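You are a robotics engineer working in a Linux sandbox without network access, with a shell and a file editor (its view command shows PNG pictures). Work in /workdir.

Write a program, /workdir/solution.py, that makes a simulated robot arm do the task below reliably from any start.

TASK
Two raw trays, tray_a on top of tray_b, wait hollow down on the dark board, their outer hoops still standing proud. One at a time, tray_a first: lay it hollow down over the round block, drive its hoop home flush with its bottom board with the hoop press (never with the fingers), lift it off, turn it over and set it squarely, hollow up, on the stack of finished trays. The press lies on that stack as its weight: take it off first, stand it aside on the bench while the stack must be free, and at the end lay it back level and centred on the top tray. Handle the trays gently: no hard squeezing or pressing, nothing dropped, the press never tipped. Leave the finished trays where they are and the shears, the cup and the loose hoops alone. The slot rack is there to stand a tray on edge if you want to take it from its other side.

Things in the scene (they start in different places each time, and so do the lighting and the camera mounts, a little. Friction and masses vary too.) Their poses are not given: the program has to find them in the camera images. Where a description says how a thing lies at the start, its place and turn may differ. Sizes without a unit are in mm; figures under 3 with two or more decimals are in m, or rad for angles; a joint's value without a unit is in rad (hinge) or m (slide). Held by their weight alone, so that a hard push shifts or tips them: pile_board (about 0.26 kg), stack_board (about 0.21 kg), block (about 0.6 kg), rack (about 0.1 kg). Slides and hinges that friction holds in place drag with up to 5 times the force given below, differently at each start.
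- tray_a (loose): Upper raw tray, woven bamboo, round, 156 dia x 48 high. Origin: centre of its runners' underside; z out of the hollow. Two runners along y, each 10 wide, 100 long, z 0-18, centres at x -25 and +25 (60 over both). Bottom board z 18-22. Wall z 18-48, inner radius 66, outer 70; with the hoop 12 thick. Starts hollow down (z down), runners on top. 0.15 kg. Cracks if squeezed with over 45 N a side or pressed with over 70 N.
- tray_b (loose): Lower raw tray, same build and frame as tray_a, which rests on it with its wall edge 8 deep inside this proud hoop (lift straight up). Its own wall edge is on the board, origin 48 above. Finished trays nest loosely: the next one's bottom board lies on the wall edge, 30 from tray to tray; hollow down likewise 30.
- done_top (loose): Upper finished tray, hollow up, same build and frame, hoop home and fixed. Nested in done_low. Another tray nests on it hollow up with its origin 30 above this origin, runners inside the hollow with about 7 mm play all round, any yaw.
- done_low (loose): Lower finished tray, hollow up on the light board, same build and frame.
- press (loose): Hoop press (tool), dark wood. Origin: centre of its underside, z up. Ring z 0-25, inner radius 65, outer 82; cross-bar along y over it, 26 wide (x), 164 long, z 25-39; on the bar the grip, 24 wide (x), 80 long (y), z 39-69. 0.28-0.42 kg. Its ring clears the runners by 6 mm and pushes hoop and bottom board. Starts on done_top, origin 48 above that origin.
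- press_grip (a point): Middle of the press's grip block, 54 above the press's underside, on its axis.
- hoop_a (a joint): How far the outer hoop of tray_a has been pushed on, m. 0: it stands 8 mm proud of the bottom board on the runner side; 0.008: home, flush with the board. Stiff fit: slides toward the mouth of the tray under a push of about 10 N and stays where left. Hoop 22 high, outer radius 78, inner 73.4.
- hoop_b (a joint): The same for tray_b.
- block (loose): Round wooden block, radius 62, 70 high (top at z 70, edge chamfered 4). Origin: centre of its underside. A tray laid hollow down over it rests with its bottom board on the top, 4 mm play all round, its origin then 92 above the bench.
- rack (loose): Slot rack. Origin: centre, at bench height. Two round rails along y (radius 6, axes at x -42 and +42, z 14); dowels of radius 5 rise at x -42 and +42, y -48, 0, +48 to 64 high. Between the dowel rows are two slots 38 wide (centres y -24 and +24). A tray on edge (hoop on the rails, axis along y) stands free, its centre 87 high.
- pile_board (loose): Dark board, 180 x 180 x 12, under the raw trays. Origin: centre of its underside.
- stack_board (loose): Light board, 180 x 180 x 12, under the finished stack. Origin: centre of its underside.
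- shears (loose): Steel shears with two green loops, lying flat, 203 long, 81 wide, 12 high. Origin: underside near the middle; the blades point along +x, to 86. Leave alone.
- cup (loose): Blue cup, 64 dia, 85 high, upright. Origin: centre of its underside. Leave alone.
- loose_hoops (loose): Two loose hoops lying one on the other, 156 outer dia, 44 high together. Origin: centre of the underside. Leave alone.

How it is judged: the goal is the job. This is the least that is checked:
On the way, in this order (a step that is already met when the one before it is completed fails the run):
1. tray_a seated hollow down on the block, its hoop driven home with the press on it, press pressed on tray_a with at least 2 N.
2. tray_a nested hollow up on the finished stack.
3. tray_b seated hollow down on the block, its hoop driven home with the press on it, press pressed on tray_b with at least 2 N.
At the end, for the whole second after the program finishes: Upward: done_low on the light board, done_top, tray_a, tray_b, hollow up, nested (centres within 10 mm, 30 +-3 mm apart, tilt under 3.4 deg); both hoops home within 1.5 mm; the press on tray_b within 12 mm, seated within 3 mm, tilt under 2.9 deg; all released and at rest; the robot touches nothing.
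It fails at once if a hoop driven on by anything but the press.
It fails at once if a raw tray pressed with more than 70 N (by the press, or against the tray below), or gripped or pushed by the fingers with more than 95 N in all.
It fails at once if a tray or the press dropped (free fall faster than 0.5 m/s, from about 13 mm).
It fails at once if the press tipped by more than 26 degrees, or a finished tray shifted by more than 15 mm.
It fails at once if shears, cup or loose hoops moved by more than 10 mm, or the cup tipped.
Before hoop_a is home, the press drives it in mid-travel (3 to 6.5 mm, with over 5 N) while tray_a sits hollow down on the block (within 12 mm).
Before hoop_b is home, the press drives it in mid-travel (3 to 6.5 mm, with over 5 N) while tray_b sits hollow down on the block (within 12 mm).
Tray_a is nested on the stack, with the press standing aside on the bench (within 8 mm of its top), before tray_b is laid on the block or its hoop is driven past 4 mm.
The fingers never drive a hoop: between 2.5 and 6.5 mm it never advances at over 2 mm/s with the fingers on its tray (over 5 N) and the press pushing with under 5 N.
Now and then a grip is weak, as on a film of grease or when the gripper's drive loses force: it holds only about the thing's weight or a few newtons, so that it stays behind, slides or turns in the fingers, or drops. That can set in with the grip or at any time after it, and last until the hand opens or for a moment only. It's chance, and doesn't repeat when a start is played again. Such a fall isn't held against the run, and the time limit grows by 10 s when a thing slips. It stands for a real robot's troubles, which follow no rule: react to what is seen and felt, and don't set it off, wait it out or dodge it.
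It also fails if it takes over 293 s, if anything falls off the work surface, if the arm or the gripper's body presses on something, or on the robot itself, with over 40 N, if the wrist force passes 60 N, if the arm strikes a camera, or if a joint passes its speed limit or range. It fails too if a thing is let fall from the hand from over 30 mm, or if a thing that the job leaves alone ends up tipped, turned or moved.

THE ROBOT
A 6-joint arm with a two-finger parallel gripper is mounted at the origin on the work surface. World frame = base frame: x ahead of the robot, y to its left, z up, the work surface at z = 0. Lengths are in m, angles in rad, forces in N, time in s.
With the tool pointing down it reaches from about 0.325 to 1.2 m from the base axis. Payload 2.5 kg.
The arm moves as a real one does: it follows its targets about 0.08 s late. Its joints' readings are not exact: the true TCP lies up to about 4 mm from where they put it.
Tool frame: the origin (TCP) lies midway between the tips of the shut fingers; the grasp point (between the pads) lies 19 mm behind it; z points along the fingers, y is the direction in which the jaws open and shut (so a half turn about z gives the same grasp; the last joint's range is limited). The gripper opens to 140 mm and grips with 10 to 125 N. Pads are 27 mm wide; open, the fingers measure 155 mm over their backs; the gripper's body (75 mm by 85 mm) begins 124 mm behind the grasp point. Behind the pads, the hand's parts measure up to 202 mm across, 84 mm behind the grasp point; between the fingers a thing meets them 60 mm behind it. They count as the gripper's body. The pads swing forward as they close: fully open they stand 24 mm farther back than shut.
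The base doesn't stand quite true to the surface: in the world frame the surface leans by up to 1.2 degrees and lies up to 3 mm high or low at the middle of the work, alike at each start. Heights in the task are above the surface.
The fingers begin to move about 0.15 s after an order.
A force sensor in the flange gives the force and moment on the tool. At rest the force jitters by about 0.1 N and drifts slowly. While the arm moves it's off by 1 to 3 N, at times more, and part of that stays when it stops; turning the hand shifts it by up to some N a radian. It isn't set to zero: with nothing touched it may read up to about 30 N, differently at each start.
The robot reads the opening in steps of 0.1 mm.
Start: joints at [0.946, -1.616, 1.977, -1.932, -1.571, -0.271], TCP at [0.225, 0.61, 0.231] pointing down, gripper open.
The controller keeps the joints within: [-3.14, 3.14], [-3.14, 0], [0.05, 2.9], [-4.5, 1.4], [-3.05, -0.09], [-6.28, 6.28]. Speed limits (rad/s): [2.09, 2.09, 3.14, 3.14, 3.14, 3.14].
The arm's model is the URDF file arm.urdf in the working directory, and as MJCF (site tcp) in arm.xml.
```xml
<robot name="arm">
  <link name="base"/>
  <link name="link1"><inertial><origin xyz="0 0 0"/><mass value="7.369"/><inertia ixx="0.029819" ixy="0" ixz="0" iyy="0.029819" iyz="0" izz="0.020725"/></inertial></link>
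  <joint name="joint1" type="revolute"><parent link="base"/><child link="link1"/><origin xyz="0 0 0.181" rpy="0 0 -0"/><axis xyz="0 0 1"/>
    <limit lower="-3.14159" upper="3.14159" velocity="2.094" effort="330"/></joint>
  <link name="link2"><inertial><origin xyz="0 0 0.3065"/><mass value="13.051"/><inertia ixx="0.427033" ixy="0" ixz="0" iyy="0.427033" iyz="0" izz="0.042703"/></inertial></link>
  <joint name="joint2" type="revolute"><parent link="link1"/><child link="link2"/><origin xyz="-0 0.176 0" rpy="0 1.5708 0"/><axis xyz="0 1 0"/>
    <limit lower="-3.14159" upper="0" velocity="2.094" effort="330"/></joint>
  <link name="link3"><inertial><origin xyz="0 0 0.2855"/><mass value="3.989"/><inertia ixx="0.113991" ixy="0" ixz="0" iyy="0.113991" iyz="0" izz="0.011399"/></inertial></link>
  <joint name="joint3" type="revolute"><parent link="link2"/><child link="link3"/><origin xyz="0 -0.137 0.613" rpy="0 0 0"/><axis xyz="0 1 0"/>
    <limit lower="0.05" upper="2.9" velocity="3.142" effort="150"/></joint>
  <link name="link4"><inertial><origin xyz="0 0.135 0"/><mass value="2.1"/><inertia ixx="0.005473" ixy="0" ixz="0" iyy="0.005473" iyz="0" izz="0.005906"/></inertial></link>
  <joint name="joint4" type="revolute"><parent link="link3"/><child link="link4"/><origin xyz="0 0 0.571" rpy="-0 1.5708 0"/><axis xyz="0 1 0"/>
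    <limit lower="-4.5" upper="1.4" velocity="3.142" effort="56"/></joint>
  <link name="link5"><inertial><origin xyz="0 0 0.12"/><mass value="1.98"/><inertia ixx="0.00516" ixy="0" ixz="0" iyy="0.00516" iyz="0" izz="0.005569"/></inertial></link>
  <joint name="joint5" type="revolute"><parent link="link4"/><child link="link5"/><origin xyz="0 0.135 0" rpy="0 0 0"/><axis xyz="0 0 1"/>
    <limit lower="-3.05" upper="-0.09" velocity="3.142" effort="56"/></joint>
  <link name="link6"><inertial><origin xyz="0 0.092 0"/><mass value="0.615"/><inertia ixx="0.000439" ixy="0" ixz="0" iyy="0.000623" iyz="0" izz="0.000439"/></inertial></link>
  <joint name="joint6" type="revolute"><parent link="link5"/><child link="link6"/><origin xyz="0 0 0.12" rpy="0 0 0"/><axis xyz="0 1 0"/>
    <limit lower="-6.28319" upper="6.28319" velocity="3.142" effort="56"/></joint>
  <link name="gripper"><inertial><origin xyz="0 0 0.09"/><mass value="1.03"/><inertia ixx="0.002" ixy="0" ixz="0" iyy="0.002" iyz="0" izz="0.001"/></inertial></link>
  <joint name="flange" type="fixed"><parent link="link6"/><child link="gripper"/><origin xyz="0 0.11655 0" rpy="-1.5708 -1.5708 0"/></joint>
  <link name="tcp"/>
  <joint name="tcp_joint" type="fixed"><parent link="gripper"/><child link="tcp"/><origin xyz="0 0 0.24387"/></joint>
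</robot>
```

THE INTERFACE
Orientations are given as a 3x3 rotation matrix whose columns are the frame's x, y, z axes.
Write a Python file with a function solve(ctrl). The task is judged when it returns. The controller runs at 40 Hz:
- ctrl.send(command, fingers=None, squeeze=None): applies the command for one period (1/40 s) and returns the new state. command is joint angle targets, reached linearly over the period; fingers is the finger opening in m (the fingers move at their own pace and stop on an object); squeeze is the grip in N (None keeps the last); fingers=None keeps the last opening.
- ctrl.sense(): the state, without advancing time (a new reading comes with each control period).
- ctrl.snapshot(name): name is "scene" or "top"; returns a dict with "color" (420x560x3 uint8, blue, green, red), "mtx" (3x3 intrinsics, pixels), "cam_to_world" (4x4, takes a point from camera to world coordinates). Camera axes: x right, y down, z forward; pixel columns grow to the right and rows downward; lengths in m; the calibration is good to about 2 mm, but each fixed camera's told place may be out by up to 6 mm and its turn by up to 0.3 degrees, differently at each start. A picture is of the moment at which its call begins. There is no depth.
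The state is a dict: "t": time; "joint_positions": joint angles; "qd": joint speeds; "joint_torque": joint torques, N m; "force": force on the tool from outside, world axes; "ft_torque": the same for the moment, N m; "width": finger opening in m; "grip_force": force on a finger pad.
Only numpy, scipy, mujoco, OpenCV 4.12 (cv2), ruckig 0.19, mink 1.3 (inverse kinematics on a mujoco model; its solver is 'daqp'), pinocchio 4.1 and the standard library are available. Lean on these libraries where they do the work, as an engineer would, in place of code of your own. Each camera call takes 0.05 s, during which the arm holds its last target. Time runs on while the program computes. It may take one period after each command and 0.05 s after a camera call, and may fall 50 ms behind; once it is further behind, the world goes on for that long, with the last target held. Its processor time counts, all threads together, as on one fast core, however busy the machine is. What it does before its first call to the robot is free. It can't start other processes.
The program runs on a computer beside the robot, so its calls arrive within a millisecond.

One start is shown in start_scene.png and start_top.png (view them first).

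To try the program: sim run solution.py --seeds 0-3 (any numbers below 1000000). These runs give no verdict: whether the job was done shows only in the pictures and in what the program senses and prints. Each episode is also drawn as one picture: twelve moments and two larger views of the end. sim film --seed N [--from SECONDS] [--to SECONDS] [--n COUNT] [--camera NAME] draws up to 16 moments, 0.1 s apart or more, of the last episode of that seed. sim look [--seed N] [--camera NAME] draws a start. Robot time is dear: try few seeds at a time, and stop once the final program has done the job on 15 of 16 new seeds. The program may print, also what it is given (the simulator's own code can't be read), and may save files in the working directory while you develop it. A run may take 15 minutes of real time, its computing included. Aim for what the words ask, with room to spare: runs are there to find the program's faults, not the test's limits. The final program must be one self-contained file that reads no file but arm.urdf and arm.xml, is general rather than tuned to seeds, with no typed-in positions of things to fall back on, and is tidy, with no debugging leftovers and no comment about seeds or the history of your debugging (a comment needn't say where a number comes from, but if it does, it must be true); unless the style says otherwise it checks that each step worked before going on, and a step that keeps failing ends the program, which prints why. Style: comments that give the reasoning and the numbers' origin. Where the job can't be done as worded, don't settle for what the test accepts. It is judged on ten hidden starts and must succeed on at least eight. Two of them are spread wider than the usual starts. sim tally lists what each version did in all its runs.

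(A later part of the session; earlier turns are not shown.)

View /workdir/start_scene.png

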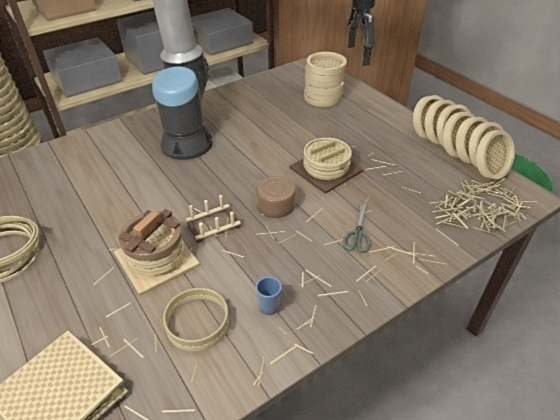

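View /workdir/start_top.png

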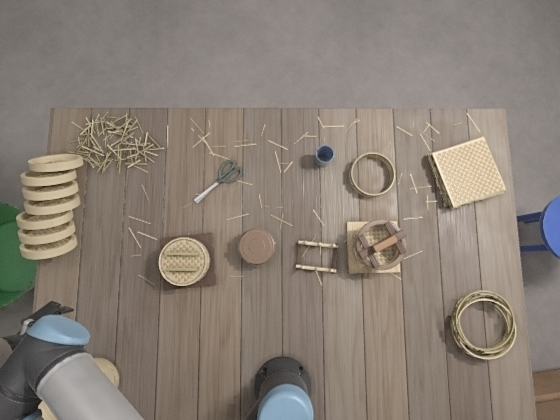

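```bash
cd /workdir; mkdir -p src; cat > src/a_model.py <<'E'
"""Hoop two bamboo trays on a block, turn them over in the rack and stack them.

How it works
  Model   A MuJoCo model of the arm and of the things, as boxes and cylinders. It
          supplies the edges to look for, what hides what, and clearances.
  Vision  Colour templates find things roughly; their model edges are then fitted
          to both cameras at once. The cameras are first calibrated on the finger
          tips, because their told poses (about 10 mm out on the bench) are worse
          than the 4 mm of play over the block and in the rack.
  Arm     Jerk-limited straight moves, which end on contact when asked to.
  Job     Looks where a thing lies, does the step that this calls for and looks
          again. A slip or a miss is thus just another place to carry on from.

Lengths are in m, except in the shape and template tables, which are in mm as in
the task. Sizes come from the task's text unless a comment says otherwise.
"""
from collections import deque, namedtuple
from itertools import product

import cv2
import mink
import mujoco
import numpy as np
import ruckig
from scipy.optimize import least_squares
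from scipy.spatial.transform import Rotation

MM = 1e-3
DEG = np.pi / 180
DT = 1 / 40
UP = np.array([0.0, 0.0, 1.0])

BOARD = 12 * MM          # thickness of the boards under the pile and the stack
TRAY_HEIGHT = 48 * MM
TRAY_MIDDLE = 33 * MM    # half way up the wall (z 18-48)
NEST_PITCH = 30 * MM
ON_BLOCK = 92 * MM       # a tray's origin above the bench, hollow down on the block
RUNNER_HEIGHT = 18 * MM
HOOP_TRAVEL = 8 * MM
IN_RACK = 87 * MM        # a tray's axis above the bench, on edge in the rack
SLOT = 24 * MM           # the slots' centres either side of the rack's
PAD_WIDTH = 27 * MM


class Setback(Exception):
    """A step went wrong in a way that a fresh look and another try may mend."""


class GiveUp(Exception):
    """The job cannot go on."""


# ---------------------------------------------------------------- geometry

def shift(x=0.0, y=0.0, z=0.0):
    pose = np.eye(4)
    pose[:3, 3] = x, y, z
    return pose


def turn(x=0.0, y=0.0, z=0.0):
    """Pose that turns by the rotation vector (x, y, z)."""
    pose = np.eye(4)
    pose[:3, :3] = cv2.Rodrigues(np.array([x, y, z], float))[0]
    return pose


def nudge(delta):
    """Pose from three shifts followed by a rotation vector."""
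    return shift(*delta[:3]) @ turn(*delta[3:])


def apply(pose, points):
    return np.asarray(points) @ pose[:3, :3].T + pose[:3, 3]


def unit(vectors):
    return vectors / (np.linalg.norm(vectors, axis=-1, keepdims=True) + 1e-12)


def rotation_between(a, b):
    """World rotation vector that takes pose a's axes to pose b's."""
    return Rotation.from_matrix(b[:3, :3] @ a[:3, :3].T).as_rotvec()


def misfit(pose, seat):
    """Sideways offset, offset along the axis and tilt of a round thing in its seat."""
    relative = inv(seat) @ pose
    return (np.hypot(*relative[:2, 3]), abs(relative[2, 3]),
            np.arccos(np.clip(relative[2, 2], -1, 1)))


def pad_setback(width):
    """How far the finger tips stand behind the TCP at an opening.

    A swing on 100 mm links, offset so as to give the stated 24 mm when fully open.
    """
    return 0.1 - np.sqrt(0.1 ** 2 - (width / 2 - 5 * MM) ** 2)


inv = np.linalg.inv
FLIP = turn(y=np.pi)     # hollow up <-> hollow down, runners still along y


# ------------------------------------------------------------------- model

# Geom groups: OUTLINED shapes are true enough to be matched to image edges, BULK
# shapes are generous hulls that only hide and obstruct.
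OUTLINED, BULK = 0, 1
BOX, CYLINDER = mujoco.mjtGeom.mjGEOM_BOX, mujoco.mjtGeom.mjGEOM_CYLINDER


def box(size_x, size_y, z0, z1, x=0, y=0, group=OUTLINED):
    return dict(type=BOX, group=group, pos=np.array([x, y, (z0 + z1) / 2]) * MM,
                size=np.array([size_x, size_y, z1 - z0]) * MM / 2)


def rod(radius, start, end, group=OUTLINED):
    return dict(type=CYLINDER, group=group, size=[radius * MM, 0, 0],
                fromto=np.r_[start, end] * MM)


def disc(radius, z0, z1, x=0, y=0, group=OUTLINED):
    return rod(radius, (x, y, z0), (x, y, z1), group)


def tray_shape(hoop_z):
    """Hoop (first, see Model.set_hoop_home), wall and the two runners."""
    return [disc(78, hoop_z, hoop_z + 22), disc(70, 19, 48),
            box(10, 100, 0, 18, x=-25), box(10, 100, 0, 18, x=25)]


# Measured in the camera images, since the task does not give them: the two cleats
# across the press's bar, the length of the rack's rails and its feet, and the
# hulls of the finger links and of the arm.
FINGER = [box(27, 7.5, -30, 0, y=3.75), box(28, 16, -70, -29, y=7, group=BULK),
          box(38, 42, -110, -62, y=14, group=BULK)]
HAND_SHAPES = {
    "finger_1": FINGER,
    "finger_2": FINGER,
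    "palm": [box(40, 134, -180, -105, group=BULK), disc(44, -235, -143, group=BULK),
             disc(55, -420, -235, group=BULK)],
}
THING_SHAPES = {
    "tray_a": tray_shape(10),
    "tray_b": tray_shape(10),
    "done_top": tray_shape(18)[:2] + [disc(78, -12, 10)],    # with done_low's hoop
    "press": [disc(82, 0, 25), box(26, 164, 25, 39), box(24, 80, 39, 69),
              *(box(110, 20, 25, 37, y=y, group=BULK) for y in (-50, 50))],
    "block": [disc(62, 0, 67), disc(58, 60, 70, group=BULK)],
    "rack": [*(rod(6, (x, -70, 14), (x, 70, 14)) for x in (-42, 42)),
             *(box(104, 16, 0, 9, y=y) for y in (-60, 60)),
             *(disc(5, 18, 64, x, y) for x in (-42, 42) for y in (-48, 0, 48))],
    # The boards' turn is of no use to the job, so a disc stands for each.
    "pile_board": [disc(110, 0, 12, group=BULK)],
    "stack_board": [disc(110, 0, 12, group=BULK)],
    "cup": [disc(32, 0, 85, group=BULK)],
    "loose_hoops": [disc(78, 0, 44, group=BULK)],
    "shears": [box(203, 81, 0, 12, group=BULK)],
}
ARM_SHAPES = {
    "link1": [disc(100, -181, 100, group=BULK), rod(85, (0, 0, 0), (0, 270, 0), BULK)],
    "link2": [disc(70, 0, 613, group=BULK), rod(72, (0, -200, 613), (0, 90, 613), BULK)],
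    "link3": [disc(58, 0, 571, group=BULK), rod(55, (0, -65, 571), (0, 135, 571), BULK)],
    "link5": [disc(55, -70, 120, group=BULK)],
}


def box_edges(half, eye, spacing, thinnest):
    """Points and directions along those edges of a box that make a clean image edge.

    These are its outline and the creases between two faces that both look wider
    than `thinnest`; a narrower face blurs into the outline beside it.
    """
    sight = unit(eye)
    points, directions = [], []
    for along, (i, j) in enumerate(((1, 2), (0, 2), (0, 1))):
        count = max(1, int(2 * half[along] / spacing))
        for sign_i, sign_j in product((-1, 1), repeat=2):
            widths = 2 * half[j] * sign_i * sight[i], 2 * half[i] * sign_j * sight[j]
            if max(widths) > 0 and not 0 < min(widths) < thinnest:
                edge = np.zeros((count, 3))
                edge[:, along] = ((np.arange(count) + 0.5) * 2 / count - 1) * half[along]
                edge[:, i], edge[:, j] = sign_i * half[i], sign_j * half[j]
                points.append(edge)
                directions.append(np.tile(np.eye(3)[along], (count, 1)))
    return np.vstack(points), np.vstack(directions)


def cylinder_edges(size, eye, spacing, thinnest):
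    """The same for a cylinder: its two rims and the two lines where its side turns away."""
    radius, half = size[:2]
    count = max(1, int(2 * half / spacing))
    heights = ((np.arange(count) + 0.5) * 2 / count - 1) * half
    points, directions = [np.zeros((0, 3))], [np.zeros((0, 3))]
    off_axis = np.hypot(*eye[:2])
    if off_axis > radius and 2 * half * off_axis / np.linalg.norm(eye) > thinnest:
        for side in (-1, 1):
            angle = np.arctan2(eye[1], eye[0]) + side * np.arccos(radius / off_axis)
            points.append(np.outer(heights, UP) + radius * np.r_[np.cos(angle), np.sin(angle), 0])
            directions.append(np.tile(UP, (count, 1)))
    if radius > thinnest:
        angles = np.linspace(0, 2 * np.pi, int(2 * np.pi * radius / spacing), endpoint=False)
        outward = np.c_[np.cos(angles), np.sin(angles), 0 * angles]
        around = np.c_[-np.sin(angles), np.cos(angles), 0 * angles]
        side_width = 2 * half * (outward @ eye - radius) / np.linalg.norm(eye)
        for end in (-1, 1):
            if end * eye[2] > half:
                clean = (side_width < 0) | (side_width > thinnest)
            else:
                clean = side_width > 0
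            points.append(radius * outward[clean] + end * half * UP)
            directions.append(around[clean])
    return np.vstack(points), np.vstack(directions)


class Model:
    """Where everything is believed to be. model[name] is a thing's pose."""

    NOWHERE = shift(z=-5.0)

    def __init__(self):
        spec = mujoco.MjSpec.from_file("arm.xml")
        movable = {**HAND_SHAPES, **THING_SHAPES}
        for name in movable:
            spec.worldbody.add_body(name=name, mocap=True)
        for name, shape in {**ARM_SHAPES, **movable}.items():
            for part in shape:
                spec.body(name).add_geom(**part)
        self.mj = spec.compile()
        self.data = mujoco.MjData(self.mj)
        self.geoms = {name: np.flatnonzero(self.mj.geom_bodyid == self.mj.body(name).id)
                      for name in movable}
        self.bench = np.eye(4)    # the leaning work surface, found by calibration
        self.poses = {}
        for name in movable:
            self[name] = self.NOWHERE

    def __getitem__(self, name):
        return self.poses[name]

    def __setitem__(self, name, pose):
        self.poses[name] = pose
        index = self.mj.body(name).mocapid[0]
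        self.data.mocap_pos[index] = pose[:3, 3]
        mujoco.mju_mat2Quat(self.data.mocap_quat[index], pose[:3, :3].ravel())
        mujoco.mj_kinematics(self.mj, self.data)

    def set_hand(self, tcp, width):
        finger = shift(y=width / 2, z=-pad_setback(width))
        self["palm"] = tcp
        self["finger_1"] = tcp @ finger
        self["finger_2"] = tcp @ turn(z=np.pi) @ finger

    def set_robot(self, joints, tcp, width):
        self.data.qpos[:] = joints
        self.set_hand(tcp, width)

    def set_hoop_home(self, tray):
        hoop = self.geoms[tray][0]
        self.mj.geom_pos[hoop, 2] += HOOP_TRAVEL
        self.mj.geom_sameframe[hoop] = 0

    def edges(self, name, eye):
        """A thing's edge points, their directions and which of them `eye` can see."""
        points, directions = [], []
        for geom in self.geoms[name]:
            if self.mj.geom_group[geom] == OUTLINED:
                centre, axes = self.data.geom_xpos[geom], self.data.geom_xmat[geom].reshape(3, 3)
                sample = box_edges if self.mj.geom_type[geom] == BOX else cylinder_edges
                # A pixel covers about 3 mm: sample every 2, tell edges apart from 2.5.
                p, d = sample(self.mj.geom_size[geom], (eye - centre) @ axes, 6 * MM, 7.5 * MM)
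                points.append(p @ axes.T + centre)
                directions.append(d @ axes.T)
        points = np.vstack(points)
        return points, np.vstack(directions), self.in_sight(points, eye)

    def in_sight(self, points, eye):
        ranges = np.linalg.norm(points - eye, axis=1)
        geom = np.zeros(1, np.int32)
        hits = np.array([mujoco.mj_ray(self.mj, self.data, eye, ray, None, 1, -1, geom)
                         for ray in unit(points - eye)])
        return (hits < 0) | (hits > ranges - 2 * MM)

    def clearance(self, names, others, enough):
        """Least distance between two sets of things, counted up to `enough`."""
        ours, theirs = (np.concatenate([self.geoms[n] for n in group]) for group in (names, others))
        centres, bound = self.data.geom_xpos, self.mj.geom_rbound
        apart = np.linalg.norm(centres[ours, None] - centres[theirs], axis=2)
        near = np.argwhere(apart - bound[ours, None] - bound[theirs] < enough)
        return min((mujoco.mj_geomDistance(self.mj, self.data, ours[i], theirs[j], enough, None)
                    for i, j in near), default=enough)


E
cat > src/b_vision.py <<'E'
# ------------------------------------------------------------------ vision

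CAMERAS = ("top", "scene")

# Model edge points (world) with the image edge found for each: a pixel on it and
# its normal. `tried` is the number of points that were looked for.
Matches = namedtuple("Matches", "points pixels normals tried")
# `support` is the share of the visible model edges that lie on an image edge.
Fit = namedtuple("Fit", "pose support")


class View:
    """One picture with its camera."""

    def __init__(self, shot, correction):
        self.matrix = shot["mtx"]
        self.told = shot["cam_to_world"]
        self.correct(correction)
        blue, green, red = cv2.split(shot["color"].astype(np.float32))
        # Brightness; "straw", high on bamboo and low on wood; and redness.
        self.channels = cv2.merge([0.114 * blue + 0.587 * green + 0.299 * red + 10,
                                   2 * green - blue - red, red - green])

    def correct(self, correction):
        self.pose = self.told @ nudge(correction)
        self.eye = self.pose[:3, 3].copy()
        self.projection = self.matrix @ inv(self.pose)[:3]

    def project(self, points):
        pixels = apply(self.projection, points)
        return pixels[..., :2] / pixels[..., 2:]

    def sample(self, pixels):
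        return cv2.remap(self.channels, pixels.astype(np.float32), None, cv2.INTER_CUBIC,
                         borderMode=cv2.BORDER_REPLICATE)

    def hues(self, points):
        """Straw and redness at a grid of points, freed of the light's strength."""
        values = self.sample(self.project(points))
        return values[..., 1:] / values[..., :1]

    def image_edges(self, model, name):
        """A thing's visible edge points, with their pixels and image normals."""
        points, directions, seen = model.edges(name, self.eye)
        points, directions = points[seen], directions[seen]
        pixels = self.project(points)
        along = unit(self.project(points + MM * directions) - pixels)
        return points, pixels, along[:, ::-1] * (1, -1)

    def match(self, model, name, reach, offset=(0, 0)):
        """Find the image edge within `reach` pixels of each visible model edge."""
        points, pixels, normals = self.image_edges(model, name)
        if not len(points):
            return Matches(points, pixels, normals, 0)
        pixels = pixels + offset
        # Profiles across the edge, averaged over 5 pixels along it to dull the weave.
        step = 0.25
        across = np.arange(-reach - 3 * step, reach + 3.5 * step, step)
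        line = pixels[:, None] + across[:, None] * normals[:, None]
        along = normals[:, None, ::-1] * (1, -1)
        profile = np.mean([self.sample(line + k * along) for k in range(-2, 3)], axis=0)
        slope = (profile[:, 4:] - profile[:, :-4]) / profile[..., :1].mean(axis=1, keepdims=True)
        # The cameras blur colour, so its slopes are weighted up to rival brightness.
        strength = np.linalg.norm(slope * (1, 4, 4), axis=2)
        before, here, after = strength[:, :-2], strength[:, 1:-1], strength[:, 2:]
        across = across[3:-3]
        peaks = (here > before) & (here >= after) & (here > 0.06)    # over the wood's grain
        best = np.argmax(peaks * here * np.exp(-(across / reach) ** 2), axis=1)
        found = peaks.any(axis=1)
        a, b, c = (s[found, best[found]] for s in (before, here, after))
        distance = across[best[found]] + step * (a - c) / (2 * (a - 2 * b + c) - 1e-9)
        return Matches(points[found], pixels[found] + distance[:, None] * normals[found],
                       normals[found], len(points))

    def errors(self, matches, motion=np.eye(4)):
        """Pixels between matched edges once the model points are moved by `motion`."""
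        gaps = self.project(apply(motion, matches.points)) - matches.pixels
        return np.sum(gaps * matches.normals, axis=1)


# Scatter of a good edge match, pixels. Matches further off count less and less.
EDGE_NOISE = 0.4


def fit_edges(model, views, name, guess, spread, pivot=None, reaches=(4, 3, 2, 1.5, 1.5)):
    """Fit a thing's pose to the image edges, starting from `guess`.

    `spread` says how far it may plausibly have shifted along and turned about the
    axes of `pivot` (by default its own); that settles what the views leave open.
    One reweighted Gauss-Newton solve is made for each, ever shorter, search reach.
    """
    pivot = guess if pivot is None else pivot
    unpivot, spread = inv(pivot), np.asarray(spread)

    def motion(x):
        return pivot @ nudge(x * spread) @ unpivot

    x = np.zeros(6)
    for reach in reaches:
        model[name] = motion(x) @ guess
        pairs = [(view, view.match(model, name, reach)) for view in views]
        undo = inv(motion(x))
        errors, *probes = (np.concatenate([view.errors(m, change) for view, m in pairs])
                           for change in [np.eye(4)] + [motion(x + dx) @ undo
                                                        for dx in 1e-3 * np.eye(6)])
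        jacobian = (np.array(probes) - errors).T / 1e-3
        left = errors
        for scale in (reach / 2, reach / 3, EDGE_NOISE):
            weighted = jacobian.T / (1 + (left / scale) ** 2) / EDGE_NOISE ** 2
            change = -np.linalg.solve(weighted @ jacobian + np.eye(6), weighted @ errors + x)
            left = errors + jacobian @ change
        x += change
    model[name] = motion(x) @ guess
    tried = sum(m.tried for _, m in pairs)
    return Fit(model[name], np.sum(np.abs(left) < 1.5 * EDGE_NOISE) / max(tried, 30))


def best_fit(model, views, name, guesses, spread, pivot=None):
    """Fit briefly from every guess, fully from the three best, and keep the winner."""
    rough = [fit_edges(model, views, name, guess, spread, pivot, (4, 2.5, 1.5))
             for guess in guesses]
    rough.sort(key=lambda fit: -fit.support)
    best = max((fit_edges(model, views, name, fit.pose, spread, pivot, (2.5, 2, 1.5, 1.5))
                for fit in rough[:3]), key=lambda fit: fit.support)
    model[name] = best.pose
    return best


def press_pattern(x, y, r):
    return (r < 82) & ((r > 65) | (abs(x) < 13) | (abs(abs(y) - 50) < 10))


def rack_pattern(x, y, r):
    rails = (abs(abs(x) - 42) < 7) & (abs(y) < 70)
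    feet = (abs(abs(y) - 60) < 8) & (abs(x) < 35)
    return 1.0 * rails - feet


def shears_pattern(x, y, r):
    loops = abs(np.hypot((x + 70) / 1.5, abs(y) - 20) - 17) < 6
    return loops | ((abs(y) < 8) & (abs(x - 25) < 75))


# How things look from above: weights of straw and redness, where that mix is high,
# the radius compared, and the turn after which the pattern repeats (0 if round).
Template = namedtuple("Template", "mix pattern radius period")
TRAY_TEMPLATE = Template((1, 0), lambda x, y, r: r < 78, 96, 0)
TEMPLATES = {
    "tray_a": TRAY_TEMPLATE,
    "tray_b": TRAY_TEMPLATE,
    "press": Template((-1, 1), press_pattern, 92, np.pi),
    "block": Template((0.5, 1), lambda x, y, r: r < 62, 80, 0),
    "rack": Template((1, -0.5), rack_pattern, 84, np.pi),
    "cup": Template((-0.5, -1), lambda x, y, r: r < 32, 50, 0),
    "loose_hoops": Template((1, 0), lambda x, y, r: abs(r - 75) < 7, 96, 0),
    "shears": Template((0, -1), shears_pattern, 108, 2 * np.pi),
}


def find_roughly(model, view, name, height, count=1, taken=()):
    """The `count` likeliest places of a thing whose top is `height` above the bench.

    Returns upright poses on the bench. `taken` names things already found, whose
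    places are ruled out.
    """
    template = TEMPLATES[name]
    cell = 4 * MM
    xs, ys = np.arange(0.15, 1.15, cell), np.arange(-0.75, 0.75, cell)    # the bench in reach
    grid = np.stack(np.meshgrid(xs, ys, [height], indexing="ij"), axis=-1)[:, :, 0]
    plan = view.hues(apply(model.bench, grid)) @ np.float32(template.mix)
    half = int(template.radius * MM / cell)
    u, v = np.mgrid[-half:half + 1, -half:half + 1] * cell / MM
    r = np.hypot(u, v)
    window = np.float32(r <= template.radius)
    window /= window.sum()
    variance = cv2.filter2D(plan ** 2, -1, window) - cv2.filter2D(plan, -1, window) ** 2
    yaws = np.arange(0, max(template.period, DEG), 6 * DEG)
    scores = []
    for yaw in yaws:
        c, s = np.cos(yaw), np.sin(yaw)
        pattern = np.float32(template.pattern(c * u + s * v, c * v - s * u, r))
        pattern = cv2.GaussianBlur(pattern, (0, 0), 1)
        pattern -= np.sum(window * pattern)
        pattern /= np.sqrt(np.sum(window * pattern ** 2))
        scores.append(cv2.filter2D(plan, -1, window * pattern))
    # Normalised correlation, with a floor so that faint marks on bare bench score low.
    score = np.max(scores, axis=0) / np.sqrt(variance + 0.02 ** 2)

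    def rule_out(pose, radius):
        score[np.linalg.norm(grid[..., :2] - pose[:2, 3], axis=2) < radius] = -1

    for other in taken:
        rule_out(model[other], 85 * MM)
    poses = []
    for _ in range(count):
        i, j = np.unravel_index(np.argmax(score), score.shape)
        yaw = yaws[np.argmax([s[i, j] for s in scores])]
        poses.append(model.bench @ shift(xs[i], ys[j]) @ turn(z=yaw))
        DBG.append(score[i, j])
        rule_out(poses[-1], 60 * MM)
    return poses
DBG = []

# At the start: the height that shows in the top view, and the pose over the bench.
STACK_TOP = BOARD + NEST_PITCH + TRAY_HEIGHT
AT_START = {
    "cup": (70 * MM, np.eye(4)),
    "tray_a": (STACK_TOP - 14 * MM, shift(z=STACK_TOP) @ FLIP),
    "press": (STACK_TOP + 30 * MM, shift(z=STACK_TOP)),
    "loose_hoops": (30 * MM, np.eye(4)),
    "rack": (14 * MM, np.eye(4)),
    "block": (60 * MM, np.eye(4)),
    "shears": (8 * MM, np.eye(4)),
}


def standing(slide, yaw):
    """Spread for a thing known to stand level at about the height guessed."""
    return slide, slide, 0.3 * MM, 0.05 * DEG, 0.05 * DEG, yaw


def align_runners(model, views, tray):
    """Turn a tray's model about its axis until the runners lie on the image's.

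    Its round outline tells nothing of that turn. The runners are plainer and
    greener than the weave, so edges and colour vote together.
    """
    start = model[tray]
    yaws = np.arange(0, np.pi, 4 * DEG)
    votes = np.zeros(len(yaws))
    for k, yaw in enumerate(yaws):
        model[tray] = start @ turn(z=yaw)
        for view in views:
            points, pixels, normals = view.image_edges(model, tray)
            local = apply(inv(model[tray]), points)
            on_runner = np.hypot(local[:, 0], local[:, 1]) < 60 * MM
            lines = np.round(local[:, ::2] / MM) @ (100, 1)
            for line in np.unique(lines[on_runner]):
                edge = on_runner & (lines == line)
                sides = view.sample(np.stack([pixels[edge] + normals[edge],
                                              pixels[edge] - normals[edge]]))
                # Summed with its sign along a straight edge, the weave cancels out.
                contrast = np.sum(sides[0] - sides[1], axis=0) / sides[..., 0].mean()
                votes[k] += np.linalg.norm(contrast * (1, 4, 4))
    model[tray] = start @ turn(z=yaws[np.argmax(votes)])


def match_fingers(model, view):
    """Edge matches for both finger tips, which may be up to 7 pixels off the model's."""
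    fingers = ("finger_1", "finger_2")
    outlines = []
    for finger in fingers:
        _, pixels, normals = view.image_edges(model, finger)
        middle = view.project(model.data.geom_xpos[model.geoms[finger][0]])
        outward = normals * np.sign(np.sum((pixels - middle) * normals, axis=1, keepdims=True))
        outlines.append(np.c_[pixels, outward])
    pixels, outward = np.hsplit(np.vstack(outlines), 2)
    if len(pixels) < 12:
        return []
    # The tips are black: take the offset with the most light outside and dark inside.
    offsets = np.array(list(product(np.arange(-7, 7.1, 0.5), repeat=2)))
    outside, inside = (view.sample(offsets[:, None] + pixels + side * outward)[..., 0]
                       for side in (0.8, -0.8))
    offset = offsets[np.argmax(np.mean((outside - inside) / (outside + inside), axis=1))]
    return [view.match(model, finger, 1.25, offset) for finger in fingers]


def adjust(model, finger_sightings, thing_sightings):
    """Bundle adjustment of the cameras, the bench and the things standing on it.

    The finger tips tie the cameras to the arm's own idea of where it is; the things
    tie them to each other and show the bench's lean. A finger sighting is (camera,
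    view, matches), and a thing's has its name too. Updates the model and returns
    each camera's correction.
    """
    names = sorted({name for *_, name in thing_sightings})
    on_bench = {name: inv(model.bench) @ model[name] for name in names}
    # Priors: about half the stated bounds for the cameras, loose for the rest.
    spread = np.r_[np.tile([3 * MM] * 3 + [0.15 * DEG] * 3, len(CAMERAS)),
                   10 * MM, DEG, DEG, np.tile([10 * MM, 10 * MM, 5 * DEG], len(names))]

    def unpack(x):
        cameras, (height, *lean), moves = np.split(x * spread, [12, 15])
        bench = shift(z=height) @ turn(*lean)
        poses = {name: bench @ on_bench[name] @ shift(dx, dy) @ turn(z=yaw)
                 for name, (dx, dy, yaw) in zip(names, moves.reshape(-1, 3))}
        return dict(zip(CAMERAS, cameras.reshape(-1, 6))), bench, poses

    def residuals(x):
        corrections, _, poses = unpack(x)
        errors = []
        for camera, view, matches, *name in finger_sightings + thing_sightings:
            view.correct(corrections[camera])
            motion = poses[name[0]] @ inv(model[name[0]]) if name else np.eye(4)
            errors.append(view.errors(matches, motion) / EDGE_NOISE)
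        errors = np.concatenate(errors)
        return np.r_[np.sign(errors) * np.sqrt(np.log1p(errors ** 2)), x]    # Cauchy loss

    solution = least_squares(residuals, np.zeros(len(spread)), ftol=1e-4, max_nfev=15)
    corrections, model.bench, poses = unpack(solution.x)
    for camera, view, *_ in finger_sightings + thing_sightings:
        view.correct(corrections[camera])
    for name in names:
        model[name] = poses[name]
    return corrections


E
cat > dev/viz.py <<'E'
import cv2,numpy as np
def overlay(model,view,img,names,ctr,h=45,k=5):
    u=view.project(np.array(ctr)).astype(int);o=u-h
    im=cv2.warpAffine(img,np.array([[k,0,-o[0]*k],[0,k,-o[1]*k]],float),(2*h*k,2*h*k),flags=cv2.INTER_CUBIC)
    for n in names:
        for p in view.image_edges(model,n)[1]: cv2.circle(im,tuple(np.round((p-o)*k).astype(int).tolist()),1,(0,0,255),-1)
    return im
def sheet(t,n,f='pics/z.png'):
    t=list(t)
    while len(t)%n:t.append(t[0]*0)
    cv2.imwrite(f,np.vstack([np.hstack(t[i:i+n]) for i in range(0,len(t),n)]))
E
cat src/a_model.py src/b_vision.py > dev/vis.py; cat > dev/t1.py <<'E'
import sys,pickle,time;sys.path.insert(0,'dev')
from vis import *;from viz import *
import vis
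t=[]
for s in range(32):
    d=pickle.load(open(f'data/s{s}.pkl','rb'));m=Model();m.bench=shift(z=-.006)@turn(-.0134,-.012)
    V=[View(d[c][0],np.zeros(6)) for c in CAMERAS];found=[];o=''
    t0=time.process_time()
    for n,(h,T) in AT_START.items():
        m[n]=find_roughly(m,V[0],n,h,2,found)[0]@T;found.append(n);o+=f' {n[:5]} {DBG[-2]:.2f}/{DBG[-1]:.2f}'
    t1=time.process_time()
    for n in('tray_a','press','rack','block'):
        for v,c in zip(V,CAMERAS):
            f=fit_edges(m,[v],n,m[n],standing(.01,.1))
            if n=='tray_a': align_runners(m,[v],n);f=fit_edges(m,[v],n,m[n],standing(.01,.1));o+=' y%.0f'%(np.degrees(np.arctan2(*m[n][:2,0]))%180)
            o+=' %.2f'%f.support
            if s in(0,13,5):t.append(overlay(m,v,d[c][0]['color'],[n],m[n][:3,3]+[0,0,.02 if n!='tray_a' else -.02],40))
    print(s,o,'%.2f %.2f'%(t1-t0,time.process_time()-t1))
sheet(t,4)
E
OMP_NUM_THREADS=1 python3 dev/t1.py
```

View /workdir/pics/z.png

```text
0  cup 0.93/0.59 tray_ 0.79/0.60 press 0.73/0.43 loose 0.70/0.38 rack 0.81/0.47 block 0.67/0.38 shear 0.78/0.66 y100 0.76 y91 0.54 0.84 0.47 0.88 0.62 0.80 0.52 1.40 0.42
1  cup 0.94/0.63 tray_ 0.82/0.56 press 0.69/0.42 loose 0.68/0.39 rack 0.80/0.52 block 0.62/0.38 shear 0.77/0.62 y49 0.80 y125 0.78 0.72 0.39 0.80 0.68 0.37 0.00 1.18 0.23
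2  cup 0.92/0.59 tray_ 0.82/0.61 press 0.73/0.42 loose 0.71/0.36 rack 0.75/0.49 block 0.78/0.49 shear 0.76/0.60 y118 0.68 y117 0.67 0.73 0.60 0.81 0.77 0.69 0.79 1.19 0.39
3  cup 0.94/0.61 tray_ 0.83/0.60 press 0.81/0.41 loose 0.73/0.36 rack 0.79/0.43 block 0.63/0.38 shear 0.73/0.59 y50 0.61 y50 0.00 0.72 0.61 0.93 0.72 0.78 0.72 1.21 0.36
4  cup 0.89/0.63 tray_ 0.81/0.64 press 0.80/0.41 loose 0.68/0.38 rack 0.80/0.54 block 0.63/0.41 shear 0.74/0.62 y98 0.80 y98 0.88 0.64 0.78 0.81 0.63 0.73 0.00 1.26 0.40
5  cup 0.92/0.59 tray_ 0.76/0.64 press 0.81/0.42 loose 0.69/0.34 rack 0.80/0.46 block 0.60/0.40 shear 0.71/0.59 y75 0.68 y82 0.57 0.66 0.70 0.82 0.73 0.67 0.60 1.25 0.42
6  cup 0.93/0.47 tray_ 0.78/0.61 press 0.83/0.41 loose 0.69/0.39 rack 0.72/0.48 block 0.66/0.44 shear 0.68/0.61 y79 0.81 y78 0.87 0.74 0.87 0.79 0.70 0.93 0.83 1.03 0.34
7  cup 0.92/0.62 tray_ 0.84/0.63 press 0.76/0.45 loose 0.74/0.37 rack 0.79/0.48 block 0.68/0.42 shear 0.75/0.62 y126 0.84 y126 0.00 0.60 0.68 0.88 0.76 0.52 0.63 1.38 0.41
8  cup 0.92/0.56 tray_ 0.80/0.60 press 0.77/0.48 loose 0.74/0.35 rack 0.79/0.45 block 0.59/0.44 shear 0.78/0.62 y126 0.67 y109 0.40 0.61 0.00 0.82 0.80 0.63 0.52 1.19 0.38
9  cup 0.92/0.60 tray_ 0.80/0.61 press 0.81/0.43 loose 0.70/0.38 rack 0.84/0.54 block 0.67/0.45 shear 0.78/0.62 y57 0.67 y118 0.80 0.72 0.60 0.85 0.82 0.30 0.00 1.35 0.37
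10  cup 0.95/0.51 tray_ 0.81/0.62 press 0.78/0.43 loose 0.70/0.38 rack 0.82/0.50 block 0.66/0.37 shear 0.73/0.58 y96 0.77 y95 0.87 0.70 0.84 0.85 0.69 0.63 0.10 1.32 0.40
11  cup 0.90/0.62 tray_ 0.81/0.60 press 0.82/0.43 loose 0.71/0.36 rack 0.81/0.45 block 0.65/0.37 shear 0.76/0.60 y119 0.73 y120 0.76 0.69 0.65 0.92 0.62 0.94 0.91 1.12 0.32
12  cup 0.94/0.63 tray_ 0.81/0.60 press 0.58/0.41 loose 0.74/0.38 rack 0.76/0.48 block 0.66/0.39 shear 0.79/0.58 y130 0.80 y131 0.72 0.67 0.47 0.86 0.20 0.73 0.58 1.20 0.26
13  cup 0.95/0.61 tray_ 0.82/0.58 press 0.80/0.41 loose 0.70/0.36 rack 0.76/0.44 block 0.52/0.43 shear 0.76/0.59 y86 0.79 y86 0.00 0.64 0.63 0.90 0.85 0.70 0.61 1.01 0.28
14  cup 0.90/0.53 tray_ 0.79/0.60 press 0.76/0.46 loose 0.71/0.35 rack 0.79/0.47 block 0.64/0.39 shear 0.74/0.61 y57 0.76 y116 0.86 0.69 0.66 0.81 0.00 0.67 0.51 1.24 0.38
15  cup 0.93/0.62 tray_ 0.80/0.58 press 0.76/0.44 loose 0.65/0.39 rack 0.77/0.46 block 0.56/0.43 shear 0.74/0.60 y74 0.76 y77 0.78 0.68 0.85 0.79 0.82 0.90 0.86 1.40 0.40
16  cup 0.93/0.63 tray_ 0.83/0.59 press 0.55/0.42 loose 0.72/0.37 rack 0.83/0.44 block 0.59/0.37 shear 0.78/0.61 y128 1.00 y128 0.00 0.71 0.38 0.90 0.77 0.59 0.59 1.42 0.36
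17  cup 0.93/0.46 tray_ 0.80/0.59 press 0.78/0.43 loose 0.70/0.37 rack 0.77/0.44 block 0.48/0.39 shear 0.74/0.62 y74 0.77 y88 0.45 0.63 0.77 0.81 0.69 0.63 0.53 1.33 0.25
18  cup 0.93/0.57 tray_ 0.80/0.60 press 0.82/0.46 loose 0.68/0.38 rack 0.79/0.48 block 0.68/0.37 shear 0.76/0.62 y63 0.82 y66 0.74 0.65 0.54 0.75 0.66 0.93 0.00 1.09 0.25
19  cup 0.91/0.61 tray_ 0.83/0.60 press 0.64/0.41 loose 0.74/0.38 rack 0.82/0.43 block 0.66/0.44 shear 0.73/0.61 y134 0.72 y134 0.00 0.75 0.66 0.82 0.69 0.97 0.40 1.06 0.34
20  cup 0.91/0.54 tray_ 0.85/0.62 press 0.64/0.39 loose 0.72/0.36 rack 0.75/0.47 block 0.61/0.39 shear 0.79/0.64 y74 0.91 y74 0.03 0.66 0.65 0.92 0.49 0.52 0.55 1.30 0.38
21  cup 0.96/0.59 tray_ 0.79/0.54 press 0.77/0.42 loose 0.73/0.37 rack 0.79/0.45 block 0.62/0.41 shear 0.67/0.61 y131 0.73 y126 0.78 0.77 0.72 0.92 0.00 0.63 0.61 1.21 0.36
22  cup 0.95/0.61 tray_ 0.82/0.61 press 0.82/0.44 loose 0.75/0.38 rack 0.78/0.47 block 0.66/0.37 shear 0.75/0.67 y67 0.72 y67 0.57 0.68 0.61 0.76 0.74 0.69 0.81 1.20 0.22
23  cup 0.91/0.61 tray_ 0.80/0.58 press 0.81/0.46 loose 0.70/0.36 rack 0.79/0.47 block 0.55/0.42 shear 0.74/0.57 y74 0.76 y73 0.81 0.61 0.77 0.87 0.83 0.63 0.20 1.06 0.33
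24  cup 0.91/0.50 tray_ 0.83/0.58 press 0.79/0.42 loose 0.72/0.37 rack 0.76/0.43 block 0.66/0.44 shear 0.73/0.61 y113 0.70 y113 0.00 0.59 0.55 0.84 0.82 0.58 0.50 1.18 0.37
25  cup 0.92/0.62 tray_ 0.82/0.58 press 0.77/0.44 loose 0.67/0.37 rack 0.77/0.49 block 0.48/0.38 shear 0.69/0.60 y97 0.67 y97 0.70 0.81 0.00 0.84 0.94 0.88 0.68 0.99 0.24
26  cup 0.94/0.54 tray_ 0.80/0.63 press 0.85/0.44 loose 0.69/0.35 rack 0.75/0.57 block 0.53/0.35 shear 0.77/0.60 y58 0.75 y93 0.47 0.68 0.76 0.85 0.66 0.50 0.00 1.39 0.43
27  cup 0.89/0.62 tray_ 0.84/0.59 press 0.77/0.45 loose 0.75/0.38 rack 0.77/0.53 block 0.66/0.47 shear 0.75/0.60 y67 0.77 y67 0.00 0.73 0.50 0.94 0.88 0.65 0.45 1.38 0.34
28  cup 0.94/0.52 tray_ 0.80/0.59 press 0.76/0.45 loose 0.72/0.35 rack 0.79/0.47 block 0.63/0.39 shear 0.77/0.62 y127 0.55 y129 0.77 0.71 0.70 0.93 0.13 0.56 0.51 1.27 0.32
29  cup 0.94/0.51 tray_ 0.83/0.58 press 0.77/0.40 loose 0.73/0.37 rack 0.82/0.46 block 0.64/0.38 shear 0.73/0.66 y71 0.79 y71 0.82 0.56 0.70 0.90 0.57 0.69 0.67 1.35 0.45
30  cup 0.95/0.60 tray_ 0.84/0.61 press 0.75/0.44 loose 0.74/0.38 rack 0.79/0.45 block 0.71/0.39 shear 0.76/0.64 y97 0.74 y99 0.69 0.62 0.70 0.87 0.80 0.69 0.66 1.32 0.42
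31  cup 0.91/0.60 tray_ 0.82/0.59 press 0.77/0.39 loose 0.71/0.39 rack 0.85/0.50 block 0.61/0.59 shear 0.76/0.60 y73 0.90 y73 0.00 0.77 0.53 0.75 0.42 0.94 0.00 1.38 0.40
```

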